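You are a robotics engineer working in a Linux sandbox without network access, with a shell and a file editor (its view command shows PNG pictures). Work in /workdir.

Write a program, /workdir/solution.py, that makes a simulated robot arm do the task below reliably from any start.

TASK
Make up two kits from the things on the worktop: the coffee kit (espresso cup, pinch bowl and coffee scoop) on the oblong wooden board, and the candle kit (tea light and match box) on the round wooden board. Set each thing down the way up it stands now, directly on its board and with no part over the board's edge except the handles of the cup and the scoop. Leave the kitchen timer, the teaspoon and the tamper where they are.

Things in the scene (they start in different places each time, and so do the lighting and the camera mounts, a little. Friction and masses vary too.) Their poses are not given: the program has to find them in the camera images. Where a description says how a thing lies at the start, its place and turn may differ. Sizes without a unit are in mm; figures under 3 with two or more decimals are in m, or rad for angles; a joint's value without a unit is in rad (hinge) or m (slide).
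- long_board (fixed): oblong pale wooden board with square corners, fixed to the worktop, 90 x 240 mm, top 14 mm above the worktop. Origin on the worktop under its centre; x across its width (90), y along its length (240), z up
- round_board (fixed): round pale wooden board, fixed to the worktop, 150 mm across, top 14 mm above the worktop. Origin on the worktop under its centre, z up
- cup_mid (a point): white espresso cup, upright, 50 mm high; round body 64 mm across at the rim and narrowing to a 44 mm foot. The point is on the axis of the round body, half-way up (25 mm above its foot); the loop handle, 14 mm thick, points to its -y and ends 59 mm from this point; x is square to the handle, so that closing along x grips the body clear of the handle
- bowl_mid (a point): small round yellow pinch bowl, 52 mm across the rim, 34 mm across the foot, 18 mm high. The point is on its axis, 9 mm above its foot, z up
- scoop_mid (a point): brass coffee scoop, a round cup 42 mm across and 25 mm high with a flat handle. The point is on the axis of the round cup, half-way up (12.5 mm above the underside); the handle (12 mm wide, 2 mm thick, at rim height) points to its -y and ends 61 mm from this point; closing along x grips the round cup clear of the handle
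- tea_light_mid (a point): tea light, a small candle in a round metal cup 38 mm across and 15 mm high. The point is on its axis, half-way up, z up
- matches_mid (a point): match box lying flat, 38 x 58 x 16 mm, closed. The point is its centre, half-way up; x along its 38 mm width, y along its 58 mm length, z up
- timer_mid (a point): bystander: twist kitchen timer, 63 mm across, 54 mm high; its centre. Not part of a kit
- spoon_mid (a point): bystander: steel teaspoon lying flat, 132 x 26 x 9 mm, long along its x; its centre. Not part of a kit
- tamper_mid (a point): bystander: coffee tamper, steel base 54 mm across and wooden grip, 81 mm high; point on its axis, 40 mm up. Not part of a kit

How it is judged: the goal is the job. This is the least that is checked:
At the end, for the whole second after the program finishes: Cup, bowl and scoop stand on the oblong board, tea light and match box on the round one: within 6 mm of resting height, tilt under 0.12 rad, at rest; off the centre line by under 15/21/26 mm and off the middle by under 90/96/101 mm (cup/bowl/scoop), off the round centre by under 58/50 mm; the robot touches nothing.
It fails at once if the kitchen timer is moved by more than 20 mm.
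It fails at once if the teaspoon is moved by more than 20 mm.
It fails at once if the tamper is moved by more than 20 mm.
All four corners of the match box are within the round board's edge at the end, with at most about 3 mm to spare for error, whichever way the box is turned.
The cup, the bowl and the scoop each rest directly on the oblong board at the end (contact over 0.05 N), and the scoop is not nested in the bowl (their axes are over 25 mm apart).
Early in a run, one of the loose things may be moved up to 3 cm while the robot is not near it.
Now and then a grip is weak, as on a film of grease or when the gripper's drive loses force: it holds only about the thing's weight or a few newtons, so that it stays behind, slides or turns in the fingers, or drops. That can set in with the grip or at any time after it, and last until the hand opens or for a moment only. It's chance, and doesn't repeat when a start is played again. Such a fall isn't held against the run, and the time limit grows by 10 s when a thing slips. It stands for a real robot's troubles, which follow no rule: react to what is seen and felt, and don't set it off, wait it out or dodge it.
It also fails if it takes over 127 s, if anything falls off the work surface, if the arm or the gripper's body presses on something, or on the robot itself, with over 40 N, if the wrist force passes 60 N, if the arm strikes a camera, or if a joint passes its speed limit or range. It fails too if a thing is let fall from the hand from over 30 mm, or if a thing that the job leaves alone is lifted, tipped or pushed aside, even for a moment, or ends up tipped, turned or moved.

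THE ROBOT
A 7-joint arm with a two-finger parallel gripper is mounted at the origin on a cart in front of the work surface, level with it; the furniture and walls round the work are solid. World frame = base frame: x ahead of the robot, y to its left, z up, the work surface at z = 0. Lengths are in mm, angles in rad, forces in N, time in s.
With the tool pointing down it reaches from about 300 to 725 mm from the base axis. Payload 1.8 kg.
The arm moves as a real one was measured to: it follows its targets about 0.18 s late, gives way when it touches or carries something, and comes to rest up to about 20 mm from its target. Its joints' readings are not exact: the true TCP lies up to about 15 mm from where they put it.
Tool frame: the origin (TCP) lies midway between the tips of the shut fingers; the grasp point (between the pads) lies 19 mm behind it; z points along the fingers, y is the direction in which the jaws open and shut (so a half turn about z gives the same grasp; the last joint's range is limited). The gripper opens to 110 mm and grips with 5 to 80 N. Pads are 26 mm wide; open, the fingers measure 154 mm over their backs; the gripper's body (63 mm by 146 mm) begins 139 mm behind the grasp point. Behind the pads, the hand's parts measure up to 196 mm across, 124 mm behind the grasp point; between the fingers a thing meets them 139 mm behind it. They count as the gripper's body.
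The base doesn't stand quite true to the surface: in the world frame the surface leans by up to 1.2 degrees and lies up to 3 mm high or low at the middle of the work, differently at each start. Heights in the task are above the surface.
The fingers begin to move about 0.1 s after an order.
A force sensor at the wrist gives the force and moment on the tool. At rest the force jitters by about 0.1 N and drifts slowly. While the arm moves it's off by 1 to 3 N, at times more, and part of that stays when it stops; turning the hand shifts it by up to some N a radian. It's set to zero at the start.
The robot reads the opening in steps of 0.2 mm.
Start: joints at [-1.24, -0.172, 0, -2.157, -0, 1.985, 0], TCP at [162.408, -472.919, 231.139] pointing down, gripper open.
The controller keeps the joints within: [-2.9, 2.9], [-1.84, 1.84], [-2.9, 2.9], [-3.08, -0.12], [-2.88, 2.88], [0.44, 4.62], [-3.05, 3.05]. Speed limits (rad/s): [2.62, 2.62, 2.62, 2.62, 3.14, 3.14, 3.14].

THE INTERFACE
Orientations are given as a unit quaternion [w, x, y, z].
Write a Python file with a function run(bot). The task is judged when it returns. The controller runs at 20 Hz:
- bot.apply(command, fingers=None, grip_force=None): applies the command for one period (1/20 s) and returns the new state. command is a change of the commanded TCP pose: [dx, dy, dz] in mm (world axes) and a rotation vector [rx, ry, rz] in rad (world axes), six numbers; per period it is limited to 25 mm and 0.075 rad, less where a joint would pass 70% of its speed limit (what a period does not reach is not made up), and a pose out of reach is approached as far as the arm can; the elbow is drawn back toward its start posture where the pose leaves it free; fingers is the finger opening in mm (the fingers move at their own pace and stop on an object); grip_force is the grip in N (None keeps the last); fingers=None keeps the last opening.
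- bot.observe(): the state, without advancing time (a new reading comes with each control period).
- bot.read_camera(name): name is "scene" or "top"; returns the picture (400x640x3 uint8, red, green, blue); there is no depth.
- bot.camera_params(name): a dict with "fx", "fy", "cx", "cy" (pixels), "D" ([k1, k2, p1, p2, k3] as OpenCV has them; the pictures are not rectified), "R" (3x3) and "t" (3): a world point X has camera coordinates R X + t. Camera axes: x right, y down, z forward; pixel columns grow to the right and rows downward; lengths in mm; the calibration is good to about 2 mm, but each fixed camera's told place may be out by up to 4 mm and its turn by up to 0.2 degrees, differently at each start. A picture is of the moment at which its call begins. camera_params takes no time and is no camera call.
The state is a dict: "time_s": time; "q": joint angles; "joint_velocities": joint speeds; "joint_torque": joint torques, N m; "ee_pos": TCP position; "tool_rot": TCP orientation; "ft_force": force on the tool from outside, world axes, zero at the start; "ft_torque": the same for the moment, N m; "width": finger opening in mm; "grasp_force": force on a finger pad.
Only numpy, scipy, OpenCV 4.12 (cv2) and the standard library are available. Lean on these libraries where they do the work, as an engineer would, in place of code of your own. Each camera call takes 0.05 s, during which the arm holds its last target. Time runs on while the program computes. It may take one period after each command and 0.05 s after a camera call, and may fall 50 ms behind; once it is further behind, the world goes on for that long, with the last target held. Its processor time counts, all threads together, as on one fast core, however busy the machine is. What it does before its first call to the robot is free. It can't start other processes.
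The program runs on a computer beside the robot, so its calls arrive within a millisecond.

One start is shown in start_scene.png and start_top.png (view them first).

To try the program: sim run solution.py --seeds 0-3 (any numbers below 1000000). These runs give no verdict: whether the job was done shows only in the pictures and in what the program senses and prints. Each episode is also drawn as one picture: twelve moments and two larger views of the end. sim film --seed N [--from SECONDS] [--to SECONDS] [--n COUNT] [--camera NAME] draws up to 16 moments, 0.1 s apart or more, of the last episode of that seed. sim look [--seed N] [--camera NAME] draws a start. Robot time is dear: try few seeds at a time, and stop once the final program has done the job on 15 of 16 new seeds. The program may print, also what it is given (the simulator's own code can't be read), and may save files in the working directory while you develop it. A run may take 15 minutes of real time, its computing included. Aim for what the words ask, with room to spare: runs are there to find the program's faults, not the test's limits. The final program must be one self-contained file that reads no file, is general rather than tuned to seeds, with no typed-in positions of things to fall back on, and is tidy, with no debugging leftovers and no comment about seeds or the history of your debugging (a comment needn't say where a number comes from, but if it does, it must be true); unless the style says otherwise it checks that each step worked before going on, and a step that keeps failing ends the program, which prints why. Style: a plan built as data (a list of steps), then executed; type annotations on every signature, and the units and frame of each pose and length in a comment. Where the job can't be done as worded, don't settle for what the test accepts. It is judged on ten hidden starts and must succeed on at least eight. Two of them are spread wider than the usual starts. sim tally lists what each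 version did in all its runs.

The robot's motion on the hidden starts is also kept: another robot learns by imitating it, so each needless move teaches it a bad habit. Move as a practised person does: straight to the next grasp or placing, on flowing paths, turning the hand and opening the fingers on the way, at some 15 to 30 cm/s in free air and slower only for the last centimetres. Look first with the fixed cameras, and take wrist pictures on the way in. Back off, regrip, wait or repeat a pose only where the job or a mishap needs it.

View /workdir/start_scene.png

View /workdir/start_top.png

```bash
cd /workdir; ls -la; sim --help; sim run --help; sim look --help; sim film --help; nproc; python3 -V
```

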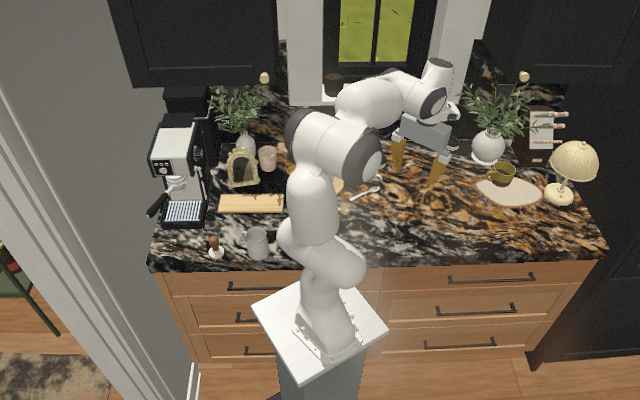

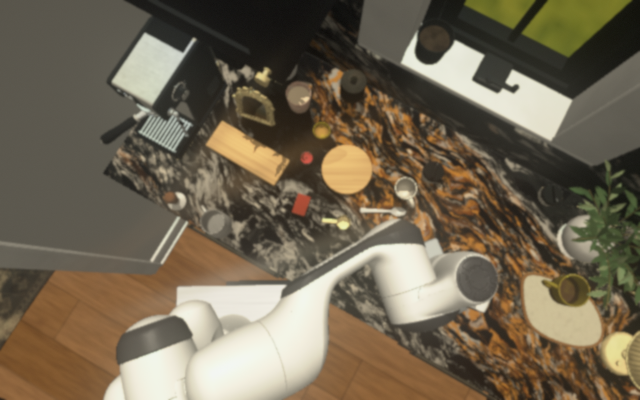

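```text
total 800
drwxr-xr-x  3 agent agent   4096 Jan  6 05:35 .
drwxr-xr-x 23 root  root    4096 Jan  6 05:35 ..
drwxr-xr-x  2 agent agent   4096 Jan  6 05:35 pics
-rw-r--r--  1 agent agent 458823 Jan  1  1970 start_scene.png
-rw-r--r--  1 agent agent 340958 Jan  1  1970 start_top.png
usage: sim [-h] {run,look,film,tally} ...

positional arguments:
  {run,look,film,tally}

options:
  -h, --help            show this help message and exit
usage: sim run [-h] [--seeds SEEDS] [--film] program

positional arguments:
  program

options:
  -h, --help     show this help message and exit
  --seeds SEEDS
  --film
usage: sim look [-h] [--seed SEED] [--camera CAMERA]

options:
  -h, --help       show this help message and exit
  --seed SEED
  --camera CAMERA
usage: sim film [-h] [--seed SEED] [--from START] [--to STOP] [--n N]
                [--camera CAMERA]

options:
  -h, --help       show this help message and exit
  --seed SEED
  --from START
  --to STOP
  --n N
  --camera CAMERA
4
Python 3.13.15
```

```bash
cd /workdir; ls pics; for s in 0 1 2 3; do sim look --seed $s; done; ls pics; sim tally
```

```text
picture: /workdir/pics/look_1.png
picture: /workdir/pics/look_2.png
picture: /workdir/pics/look_3.png
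picture: /workdir/pics/look_4.png
look_1.png
look_2.png
look_3.png
look_4.png
no runs yet
```

View /workdir/pics/look_1.png

View /workdir/pics/look_2.png

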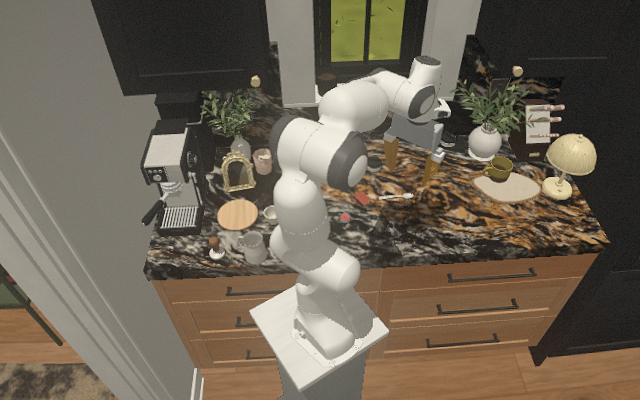

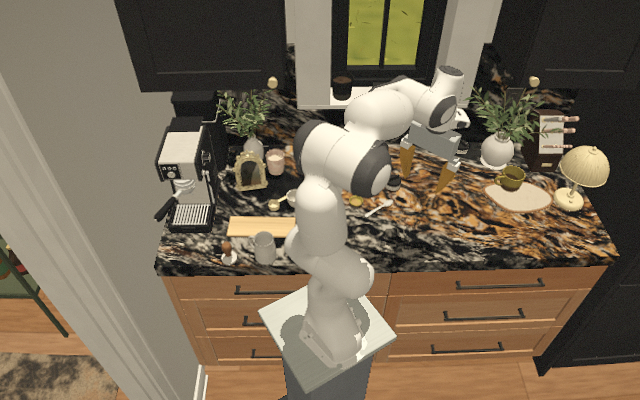

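```bash
cd /workdir; mkdir -p data; cat > cap.py <<'E'
import numpy as np, pickle, time, os
def run(bot):
    d={'state':bot.observe()}
    for c in ('top','scene'):
        d[c]=bot.read_camera(c); d[c+'_p']=bot.camera_params(c)
    d['top2']=bot.read_camera('top')
    key='%.3f'%d['top_p']['t'][0]
    pickle.dump(d,open('/workdir/data/c_%s.pkl'%key,'wb'))
    print('KEY',key)
    print(d['state'],d['top_p'],d['scene_p'])
E
time sim run cap.py --seeds 0-3; ls data pics
```

```text
seed 0: ran (1.45 s)
  peaks (forces smoothed over 0.04 s; joint_speed as a share of its limit): {'wrist_N': 0.05, 'joint_speed': 0.0}
  printed:
    KEY -236.263
    {'time_s': 0.0, 'q': array([-1.24001770e+00, -1.67624265e-01,  3.37116038e-05, -2.15630312e+00,
            4.57985095e-07,  1.98540869e+00,  3.34389849e-05]), 'joint_velocities': array([-1.06513956e-03, -5.06374053e-04, -1.00345474e-03,  8.84501139e-05,
            3.07212954e-04,  1.87166589e-03,  3.91707925e-04]), 'joint_torque': array([ -0.0892995 , -27.44861534,  -0.25285043,  25.43870898,
             0.74765347,   2.7047553 ,  -0.06016445]), 'ee_pos': array([ 162.37914606, -472.81416923,  229.31301862]), 'tool_rot': array([-0.00094789,  0.81387211, -0.58104175, -0.00133229]), 'ft_force': array([0., 0., 0.]), 'ft_torque': array([-0.00155031, -0.0010028 , -0.00233191]), 'grasp_force': 0.0, 'width': 110.52000000000001} {'fx': 470.006555680139, 'fy': 470.006555680139, 'cx': 325.5351968056742, 'cy': 196.5838026460454, 'D': array([0.00061501, 0.        , 0.        , 0.        , 0.        ]), 'R': array([[-0.00312251, -0.99994608, -0.00990435],
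           [-0.97909106,  0.00507164, -0.20335922],
           [ 0.20339848,  0.00906227, -0.9790541 ]]), 't': array([-236.26332215,  422.61072897, 1289.17444266])} {'fx': 466.5635702185109, 'fy': 466.5635702185109, 'cx': 319.82802497702835, 'cy': 196.12098179520498, 'D': array([-0.09347648,  0.        ,  0.        ,  0.        ,  0.        ]), 'R': array([[-0.55123792, -0.83385225, -0.0287609 ],
           [-0.5927372 ,  0.41563747, -0.68986093],
           [ 0.5871962 , -0.36322985, -0.72337038]]), 't': array([  -9.45673893,  376.91362559, 1416.39844406])}
seed 1: ran (1.45 s)
  peaks (forces smoothed over 0.04 s; joint_speed as a share of its limit): {'wrist_N': 0.07, 'joint_speed': 0.0}
  printed:
    KEY -249.892
    {'time_s': 0.0, 'q': array([-1.23999625e+00, -1.67620041e-01, -4.13377302e-05, -2.15632703e+00,
            8.39940761e-06,  1.98545607e+00, -8.79601330e-06]), 'joint_velocities': array([-1.00812185e-03, -1.92590023e-04,  9.06969031e-04,  9.44116391e-04,
            6.15103113e-04,  1.01328590e-03,  5.43930631e-05]), 'joint_torque': array([  0.44597709, -27.62467966,   0.37130574,  25.39906263,
             0.78268491,   2.68555881,  -0.06114763]), 'ee_pos': array([ 162.35954952, -472.82705327,  229.30375326]), 'tool_rot': array([-0.00095041,  0.8138682 , -0.58104725, -0.00131867]), 'ft_force': array([0., 0., 0.]), 'ft_torque': array([ 0.00230115, -0.00526493,  0.00155768]), 'grasp_force': 0.0, 'width': 110.52000000000001} {'fx': 470.006555680139, 'fy': 470.006555680139, 'cx': 325.5351968056742, 'cy': 196.5838026460454, 'D': array([0.00061501, 0.        , 0.        , 0.        , 0.        ]), 'R': array([[-0.01899419, -0.99980103,  0.00609336],
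           [-0.98640967,  0.01774428, -0.1633435 ],
           [ 0.16320288, -0.00911313, -0.98655044]]), 't': array([-249.89214777,  396.31934854, 1295.06691078])} {'fx': 466.5635702185109, 'fy': 466.5635702185109, 'cx': 319.82802497702835, 'cy': 196.12098179520498, 'D': array([-0.09347648,  0.        ,  0.        ,  0.        ,  0.        ]), 'R': array([[-0.51892249, -0.85480247,  0.0056725 ],
           [-0.62200193,  0.37302835, -0.68845003],
           [ 0.58637279, -0.36078051, -0.72526159]]), 't': array([  20.79702199,  389.25609197, 1415.89033109])}
seed 2: ran (1.45 s)
  peaks (forces smoothed over 0.04 s; joint_speed as a share of its limit): {'wrist_N': 0.06, 'joint_speed': 0.0}
  printed:
    KEY -238.105
    {'time_s': 0.0, 'q': array([-1.23996787e+00, -1.67600873e-01,  1.76685288e-05, -2.15630473e+00,
           -1.70141808e-05,  1.98548365e+00,  5.29178992e-06]), 'joint_velocities': array([ 0.00072057,  0.00054055,  0.00041751, -0.0006789 ,  0.00038094,
            0.00042423,  0.00026253]), 'joint_torque': array([ -0.2141437 , -27.40836183,  -0.40179579,  25.44673899,
             0.74135779,   2.7093517 ,  -0.06458253]), 'ee_pos': array([ 162.39828757, -472.83193015,  229.30707691]), 'tool_rot': array([-0.00092796,  0.81389226, -0.5810136 , -0.00131583]), 'ft_force': array([0., 0., 0.]), 'ft_torque': array([ 0.00057954,  0.00302348, -0.0016467 ]), 'grasp_force': 0.0, 'width': 110.52000000000001} {'fx': 470.006555680139, 'fy': 470.006555680139, 'cx': 325.5351968056742, 'cy': 196.5838026460454, 'D': array([0.00061501, 0.        , 0.        , 0.        , 0.        ]), 'R': array([[-0.0285454 , -0.99935077, -0.02198181],
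           [-0.97912184,  0.03238172, -0.20067845],
           [ 0.20125997,  0.01579442, -0.97941052]]), 't': array([-238.10512014,  412.2785592 , 1314.50637219])} {'fx': 466.5635702185109, 'fy': 466.5635702185109, 'cx': 319.82802497702835, 'cy': 196.12098179520498, 'D': array([-0.09347648,  0.        ,  0.        ,  0.        ,  0.        ]), 'R': array([[-0.52342386, -0.85198026, -0.01253366],
           [-0.61005228,  0.38498088, -0.69255032],
           [ 0.59486442, -0.35485118, -0.72126068]]), 't': array([ -16.2391433 ,  380.53153615, 1422.42829846])}
seed 3: ran (1.45 s)
  peaks (forces smoothed over 0.04 s; joint_speed as a share of its limit): {'wrist_N': 0.05, 'joint_speed': 0.0}
  printed:
    KEY -243.364
    {'time_s': 0.0, 'q': array([-1.23998834e+00, -1.67635523e-01, -9.42583408e-06, -2.15631053e+00,
            3.46128613e-05,  1.98543914e+00,  1.19992991e-05]), 'joint_velocities': array([ 0.00025773,  0.0012481 , -0.00016338,  0.00048554,  0.00023707,
           -0.00087014, -0.00050706]), 'joint_torque': array([ -0.54929423, -27.77974377,  -0.79060092,  25.35230099,
             0.71465875,   2.67168894,  -0.05831793]), 'ee_pos': array([ 162.38557354, -472.82105587,  229.31779811]), 'tool_rot': array([-0.00095359,  0.81387053, -0.58104401, -0.00130715]), 'ft_force': array([0., 0., 0.]), 'ft_torque': array([-0.00153152, -0.00212909, -0.00325574]), 'grasp_force': 0.0, 'width': 110.52000000000001} {'fx': 470.006555680139, 'fy': 470.006555680139, 'cx': 325.5351968056742, 'cy': 196.5838026460454, 'D': array([0.00061501, 0.        , 0.        , 0.        , 0.        ]), 'R': array([[-0.0121857 , -0.99985109, -0.01221939],
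           [-0.97848576,  0.01444053, -0.2058084 ],
           [ 0.2059542 ,  0.00944858, -0.97851601]]), 't': array([-243.3635503 ,  405.42580292, 1301.72549779])} {'fx': 466.5635702185109, 'fy': 466.5635702185109, 'cx': 319.82802497702835, 'cy': 196.12098179520498, 'D': array([-0.09347648,  0.        ,  0.        ,  0.        ,  0.        ]), 'R': array([[-0.50363309, -0.86391418,  0.00244721],
           [-0.61230907,  0.35495453, -0.7064594 ],
           [ 0.60945165, -0.35729479, -0.70774934]]), 't': array([  -6.34300559,  378.70761945, 1416.30423089])}
4 run
data:
c_-236.263.pkl
c_-238.105.pkl
c_-243.364.pkl
c_-249.892.pkl

pics:
look_1.png
look_2.png
look_3.png
look_4.png

real	0m5.521s
user	0m0.026s
sys	0m0.011s
```

```bash
cd /workdir; sed -i "/print(d\['state/d" cap.py; sim run cap.py --seeds 0-39 > cap.log; python3 - <<'E'
import re,os
t=open('cap.log').read()
for s,k in re.findall(r'seed (\d+):.*?KEY (\S+)',t,re.S):
    os.rename(f'data/c_{k}.pkl',f'data/s{s}.pkl')
E
tail -3 cap.log; cat > mont.py <<'E'
import pickle,cv2,numpy as np,sys
a=int(sys.argv[1])
ims=[]
for s in range(a,a+4):
    d=pickle.load(open(f'data/s{s}.pkl','rb'))
    im=cv2.resize(d['top'][40:320,130:510],None,fx=2.5,fy=2.5,interpolation=cv2.INTER_CUBIC)[...,::-1].copy()
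    cv2.putText(im,str(s),(5,25),0,1,(255,255,255),2)
    ims.append(im)
    for c in ('top_p','scene_p'): print(c,-d[c]['R'].T@d[c]['t'])
cv2.imwrite('m.png',np.vstack([np.hstack(ims[:2]),np.hstack(ims[2:])]))
E
python3 mont.py 0
```

View /workdir/m.png

```text
  printed:
    KEY -235.486
40 run
top_p [ 150.82052408 -250.07675103 1345.77327858]
scene_p [-613.50596393  349.93324145 1284.32668046]
top_p [ 174.82808821 -245.07271757 1343.90770427]
scene_p [-577.32947297  383.39942783 1294.75627409]
top_p [ 132.31662251 -272.06269256 1364.94280607]
scene_p [-622.5078105   344.417559   1289.27529836]
top_p [ 125.64198142 -261.48133078 1354.22552665]
scene_p [-634.47738758  366.13432184 1269.94546033]
```

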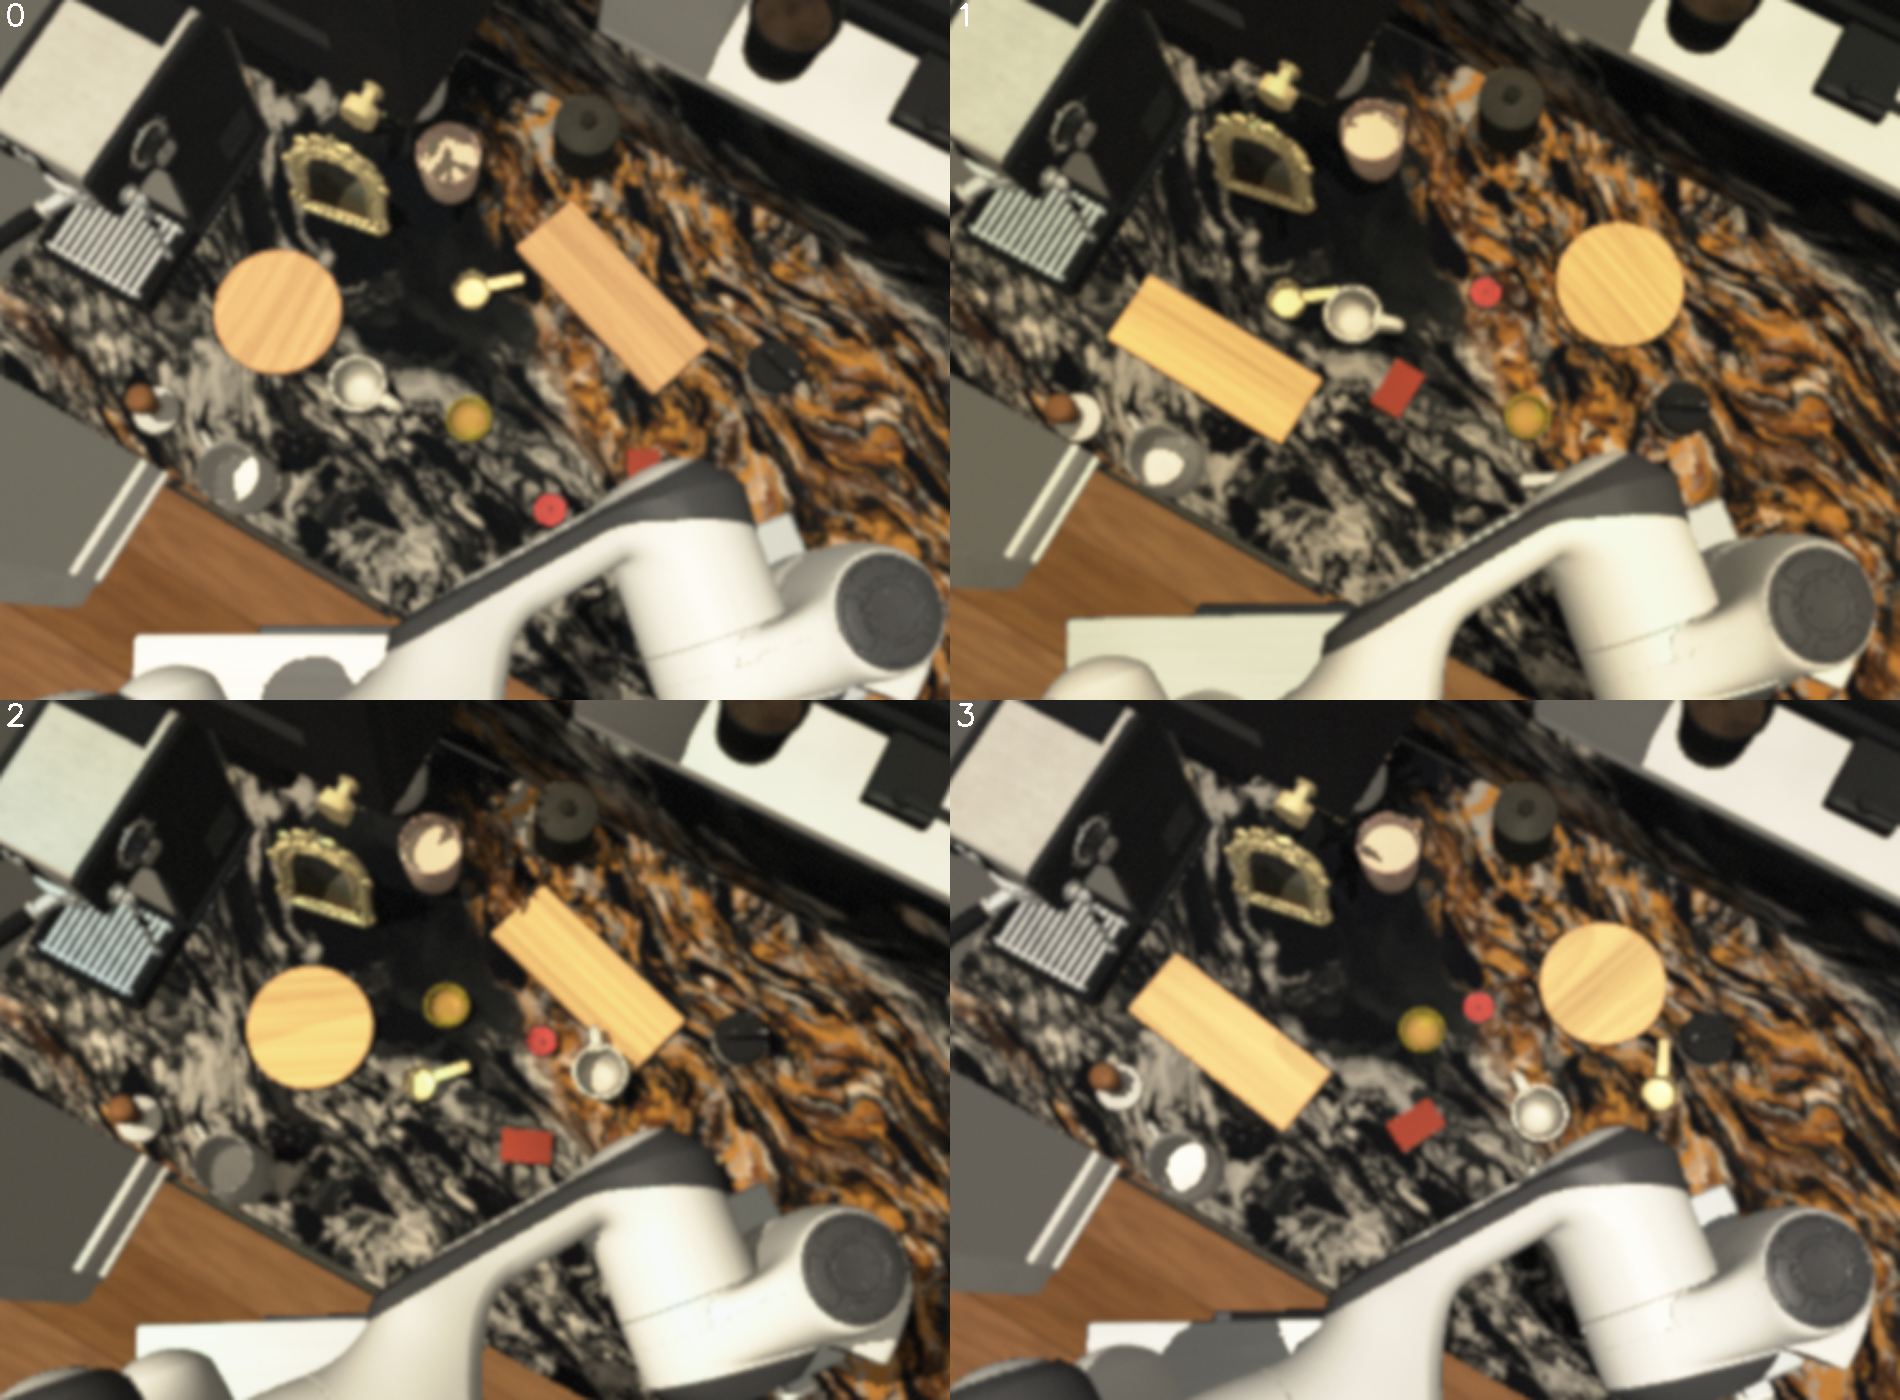

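```bash
cd /workdir; cat > u.py <<'E'
import pickle,cv2,numpy as np
def load(s): return pickle.load(open(f'data/s{s}.pkl','rb'))
def proj(p,X):
    X=np.asarray(X,float); c=X@p['R'].T+p['t']; x=c[...,0]/c[...,2]; y=c[...,1]/c[...,2]
    k=1+p['D'][0]*(x*x+y*y)
    return np.stack([p['fx']*x*k+p['cx'],p['fy']*y*k+p['cy']],-1)
def rect(im,p,z=0,x=(800,0),y=(400,-700),res=2):
    xs=np.arange(x[0],x[1],-res); ys=np.arange(y[0],y[1],-res)
    X,Y=np.meshgrid(xs,ys,indexing='ij')
    uv=proj(p,np.stack([X,Y,0*X+z],-1)).astype(np.float32)
    return cv2.remap(im,uv[...,0],uv[...,1],cv2.INTER_CUBIC)
def tile(ims,n):
    ims=list(ims)
    while len(ims)%n: ims.append(0*ims[0])
    return np.vstack([np.hstack(ims[i:i+n]) for i in range(0,len(ims),n)])
E
python3 - <<'E'
from u import *
ims=[]
for s in range(4,24):
    d=load(s); im=rect(d['top'],d['top_p'],10,(750,50),(300,-650))[...,::-1].copy(); cv2.putText(im,str(s),(5,25),0,.8,(255,255,255),2); ims.append(im)
cv2.imwrite('m.png',tile(ims,4))
A=np.array([rect(load(s)['top'],load(s)['top_p'],0,(900,-100),(500,-900),1) for s in range(40)])
m=np.median(A,0).astype(np.uint8)[...,::-1].copy()
for x in range(-100,900,100): cv2.line(m,(0,900-x),(1400,900-x),(0,255,0),1); cv2.putText(m,str(x),(0,900-x),0,.5,(0,255,255),1)
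for y in range(-900,500,100): cv2.line(m,(500-y,0),(500-y,1000),(0,255,0),1); cv2.putText(m,str(y),(500-y,12),0,.5,(0,255,255),1)
cv2.imwrite('m2.png',m)
E
```

View /workdir/m.png

View /workdir/m2.png

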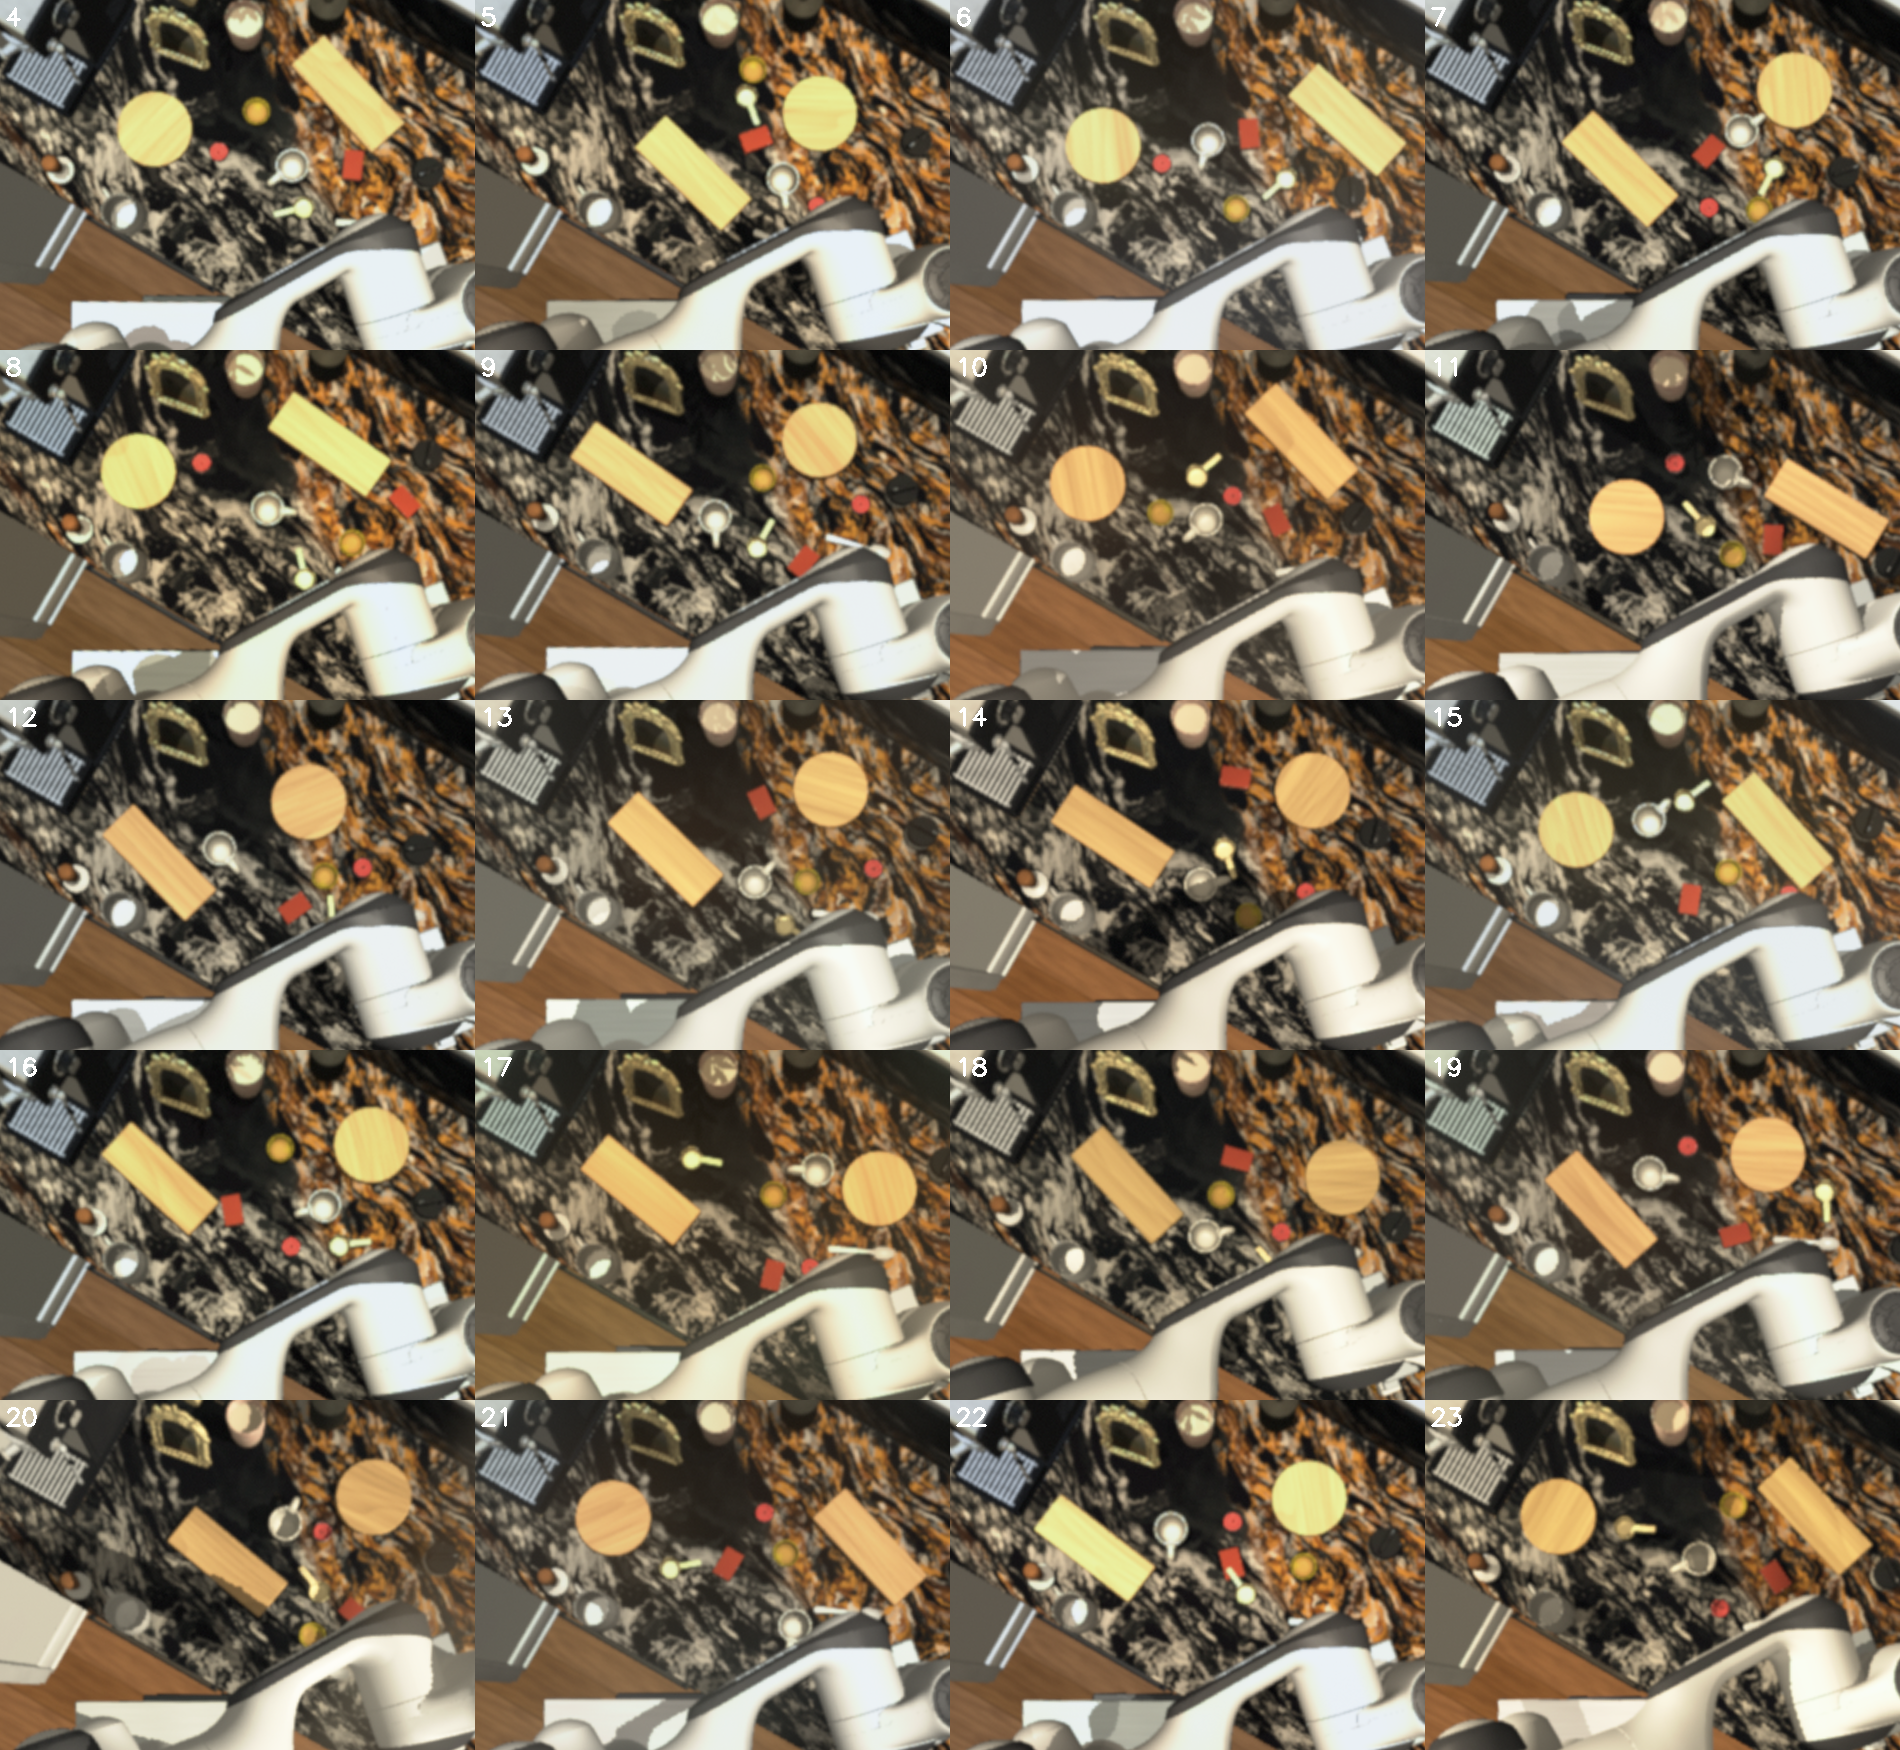

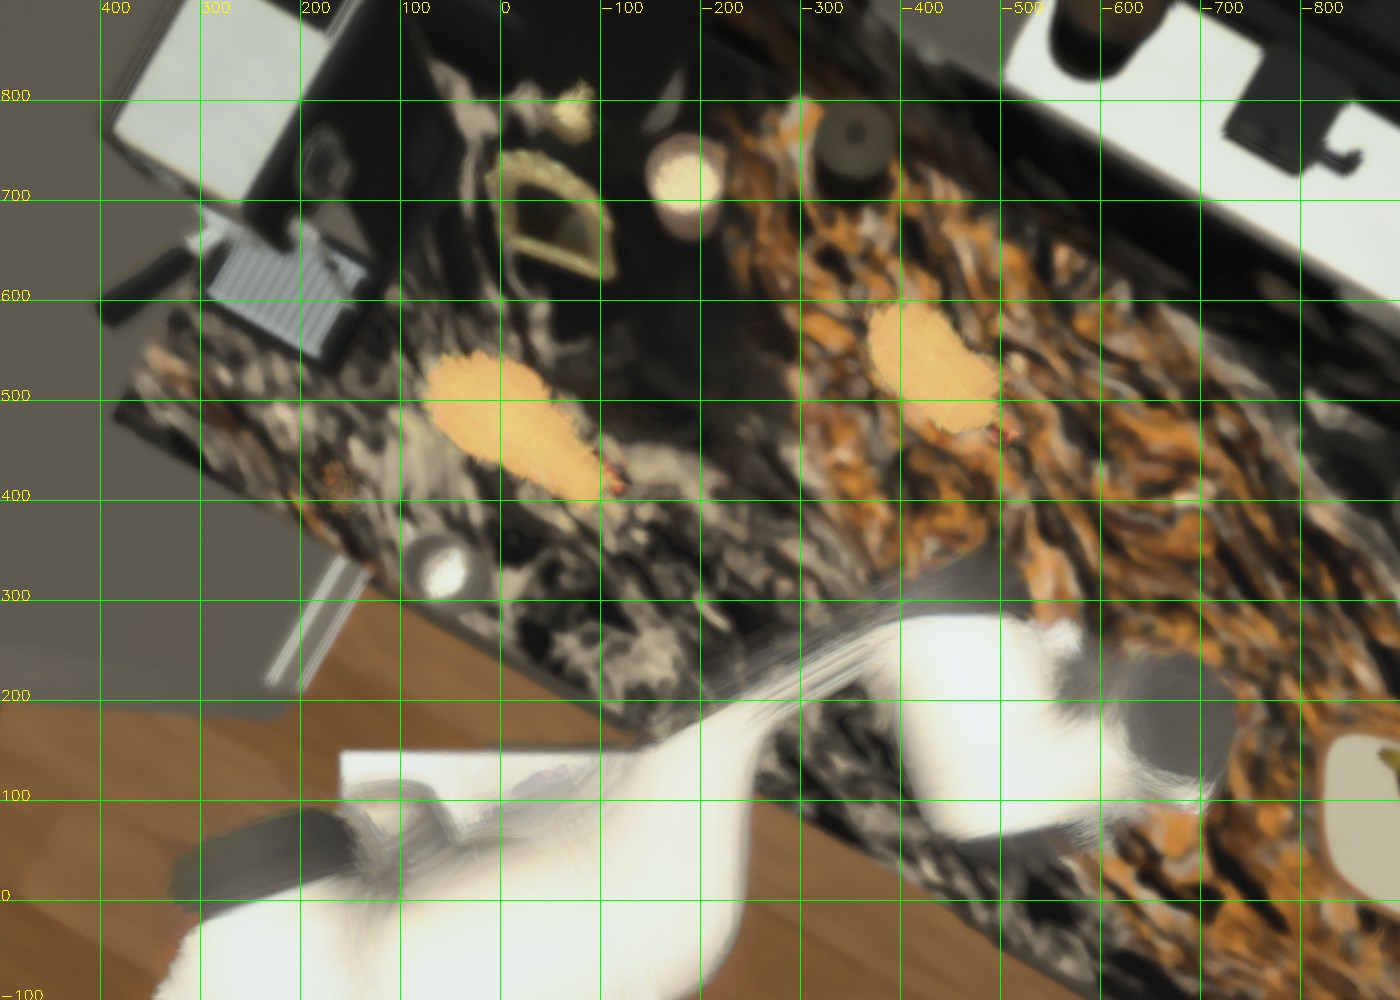

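```bash
cd /workdir; python3 - <<'E'
from u import *
d=load(0)
a=cv2.resize(d['scene'][30:290,130:530],None,fx=4,fy=4,interpolation=cv2.INTER_CUBIC)
b=cv2.resize(d['top'][0:260,130:530],None,fx=4,fy=4,interpolation=cv2.INTER_CUBIC)
g=lambda x:(255*(x/255.)**.6).astype(np.uint8)
cv2.imwrite('m.png',g(np.vstack([a,b]))[...,::-1])
def fk(q):
    A=[0,0,0,82.5,-82.5,0,88];D=[333,0,316,0,384,0,0];al=np.array([0,-1,1,1,-1,1,1])*np.pi/2
    T=np.eye(4)
    for i in range(7):
        c,s,ca,sa=np.cos(q[i]),np.sin(q[i]),np.cos(al[i]),np.sin(al[i])
        T=T@np.array([[c,-s,0,A[i]],[s*ca,c*ca,-sa,-sa*D[i]],[s*sa,c*sa,ca,ca*D[i]],[0,0,0,1]]); print(T[:3,3].round(1))
    return T
from scipy.spatial.transform import Rotation as R
st=d['state'];T=fk(st['q'])
print(T[:3,:3].T@(st['ee_pos']-T[:3,3]), (T[:3,:3].T@R.from_quat(st['tool_rot'],scalar_first=True).as_matrix()).round(4),R.from_quat(st['tool_rot'],scalar_first=True).as_matrix())
import scipy;print(scipy.__version__)
E
```

View /workdir/m.png

```text
[  0.   0. 333.]
[  0.   0. 333.]
[-17.1  49.9 644.6]
[  9.3 -27.1 658.3]
[ 134.2 -390.7  577.9]
[ 134.2 -390.7  577.9]
[ 162.8 -473.9  577.6]
[ 1.07832893e-13 -7.18817587e-13  3.48300000e+02] [[ 1.  0.  0.]
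 [-0.  1. -0.]
 [-0.  0.  1.]] [[ 3.24777422e-01 -9.45789875e-01 -1.06710582e-03]
 [-9.45784823e-01 -3.24779175e-01  3.09115470e-03]
 [-3.27015657e-03  5.31523208e-06 -9.99994653e-01]]
1.16.1
```

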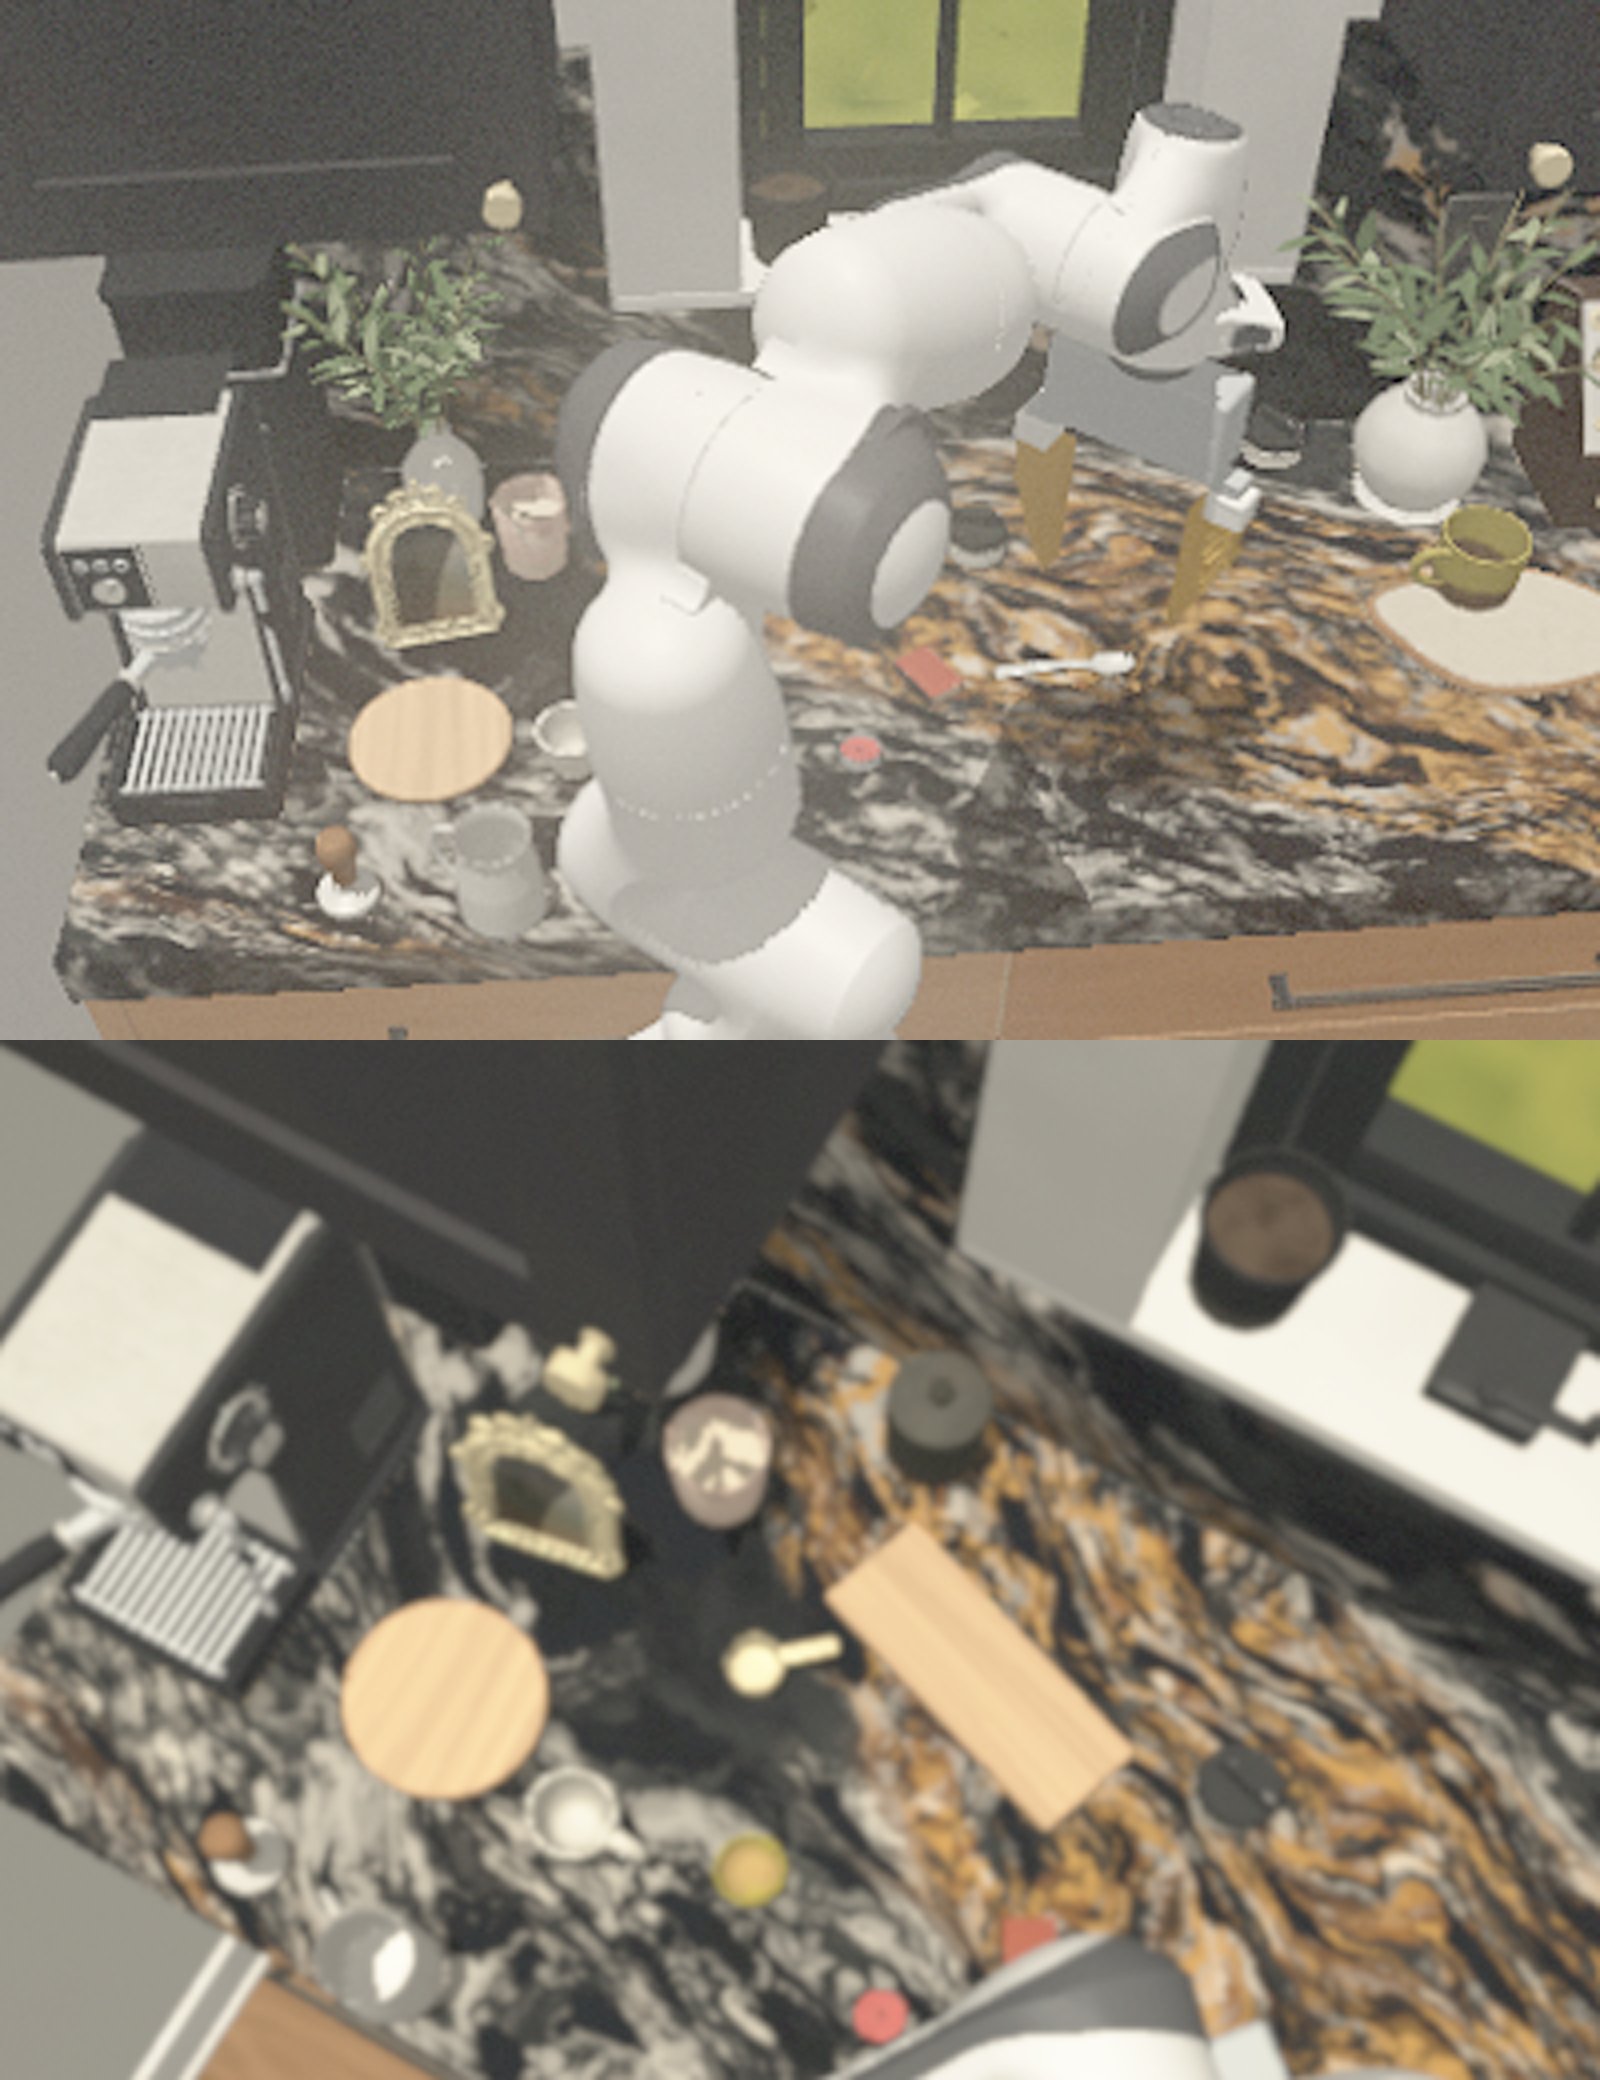

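```bash
cd /workdir; cat >> u.py <<'E'
def ray(p,uv):
    K=np.array([[p['fx'],0,p['cx']],[0,p['fy'],p['cy']],[0,0,1]])
    n=cv2.undistortPoints(np.array([[uv]],float),K,p['D'])[0,0]
    d=p['R'].T@np.r_[n,1]; return -p['R'].T@p['t'],d/np.linalg.norm(d)
def tri(rs):
    A=sum(np.eye(3)-np.outer(d,d) for o,d in rs); b=sum((np.eye(3)-np.outer(d,d))@o for o,d in rs)
    X=np.linalg.solve(A,b); return X,[np.linalg.norm(np.cross(X-o,d)) for o,d in rs]
def onz(p,uv,z):
    o,d=ray(p,uv); return o+d*(z-o[2])/d[2]
def fk(q):
    A=[0,0,0,82.5,-82.5,0,88];D=[333,0,316,0,384,0,0];al=np.array([0,-1,1,1,-1,1,1])*np.pi/2
    T=np.eye(4);o=[]
    for i in range(7):
        c,s,ca,sa=np.cos(q[i]),np.sin(q[i]),np.cos(al[i]),np.sin(al[i])
        T=T@np.array([[c,-s,0,A[i]],[s*ca,c*ca,-sa,-sa*D[i]],[s*sa,c*sa,ca,ca*D[i]],[0,0,0,1]]); o.append(T)
    E=np.eye(4);E[2,3]=348.3;o.append(T@E)
    return o
E
python3 - <<'E'
from u import *
d=load(0)
S=lambda x,y:((x+.5)/4-.5+130,(y+.5)/4-.5+30)
T=lambda x,y:((x+.5)/4-.5+130,(y-1040+.5)/4-.5)
for n,a,b in [('knob',(502,208),(572,1385)),('cabcorner',(565,232),(660,1395)),('frametop',(420,485),(548,1432)),('frameBR',(502,632),(620,1575)),('frameBL',(380,648),(490,1530)),('candletop',(530,497),(718,1445)),('jugtop',(493,830),(372,1958)),('tamptop',(333,838),(222,1838)),('timer',(977,525),(1240,1785)),('espr',(222,415),(262,1275)),('espr2',(200,537),(130,1485)),('tray',(262,788),(200,1662)),('round',(430,738),(445,1698)),('tea',(860,748),(880,2015)),('sill',(745,290),(1135,1325))]:
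    X,e=tri([ray(d['scene_p'],S(*a)),ray(d['top_p'],T(*b))]); print(n,X.round(),np.round(e[0],1))
print(onz(d['top_p'],T(938,1440),0))
E
```

```text
knob [ 541. -144.  506.] 3.5
cabcorner [ 547. -190.  466.] 11.8
frametop [669. -81. 165.] 0.4
frameBR [ 628. -116.  -14.] 3.2
frameBL [669. -11. -11.] 4.2
candletop [ 694. -195.   76.] 3.8
jugtop [322.  36.  98.] 1.2
tamptop [407. 147.  78.] 2.5
timer [ 455. -570.   18.] 3.0
espr [710.  72. 296.] 5.2
espr2 [578. 145. 291.] 5.0
tray [540. 175.  37.] 12.2
round [527.  10.   4.] 3.1
tea [ 291. -308.    3.] 3.0
sill [ 731. -477.  184.] 3.6
[ 732.10118959 -356.37332157    0.        ]
```

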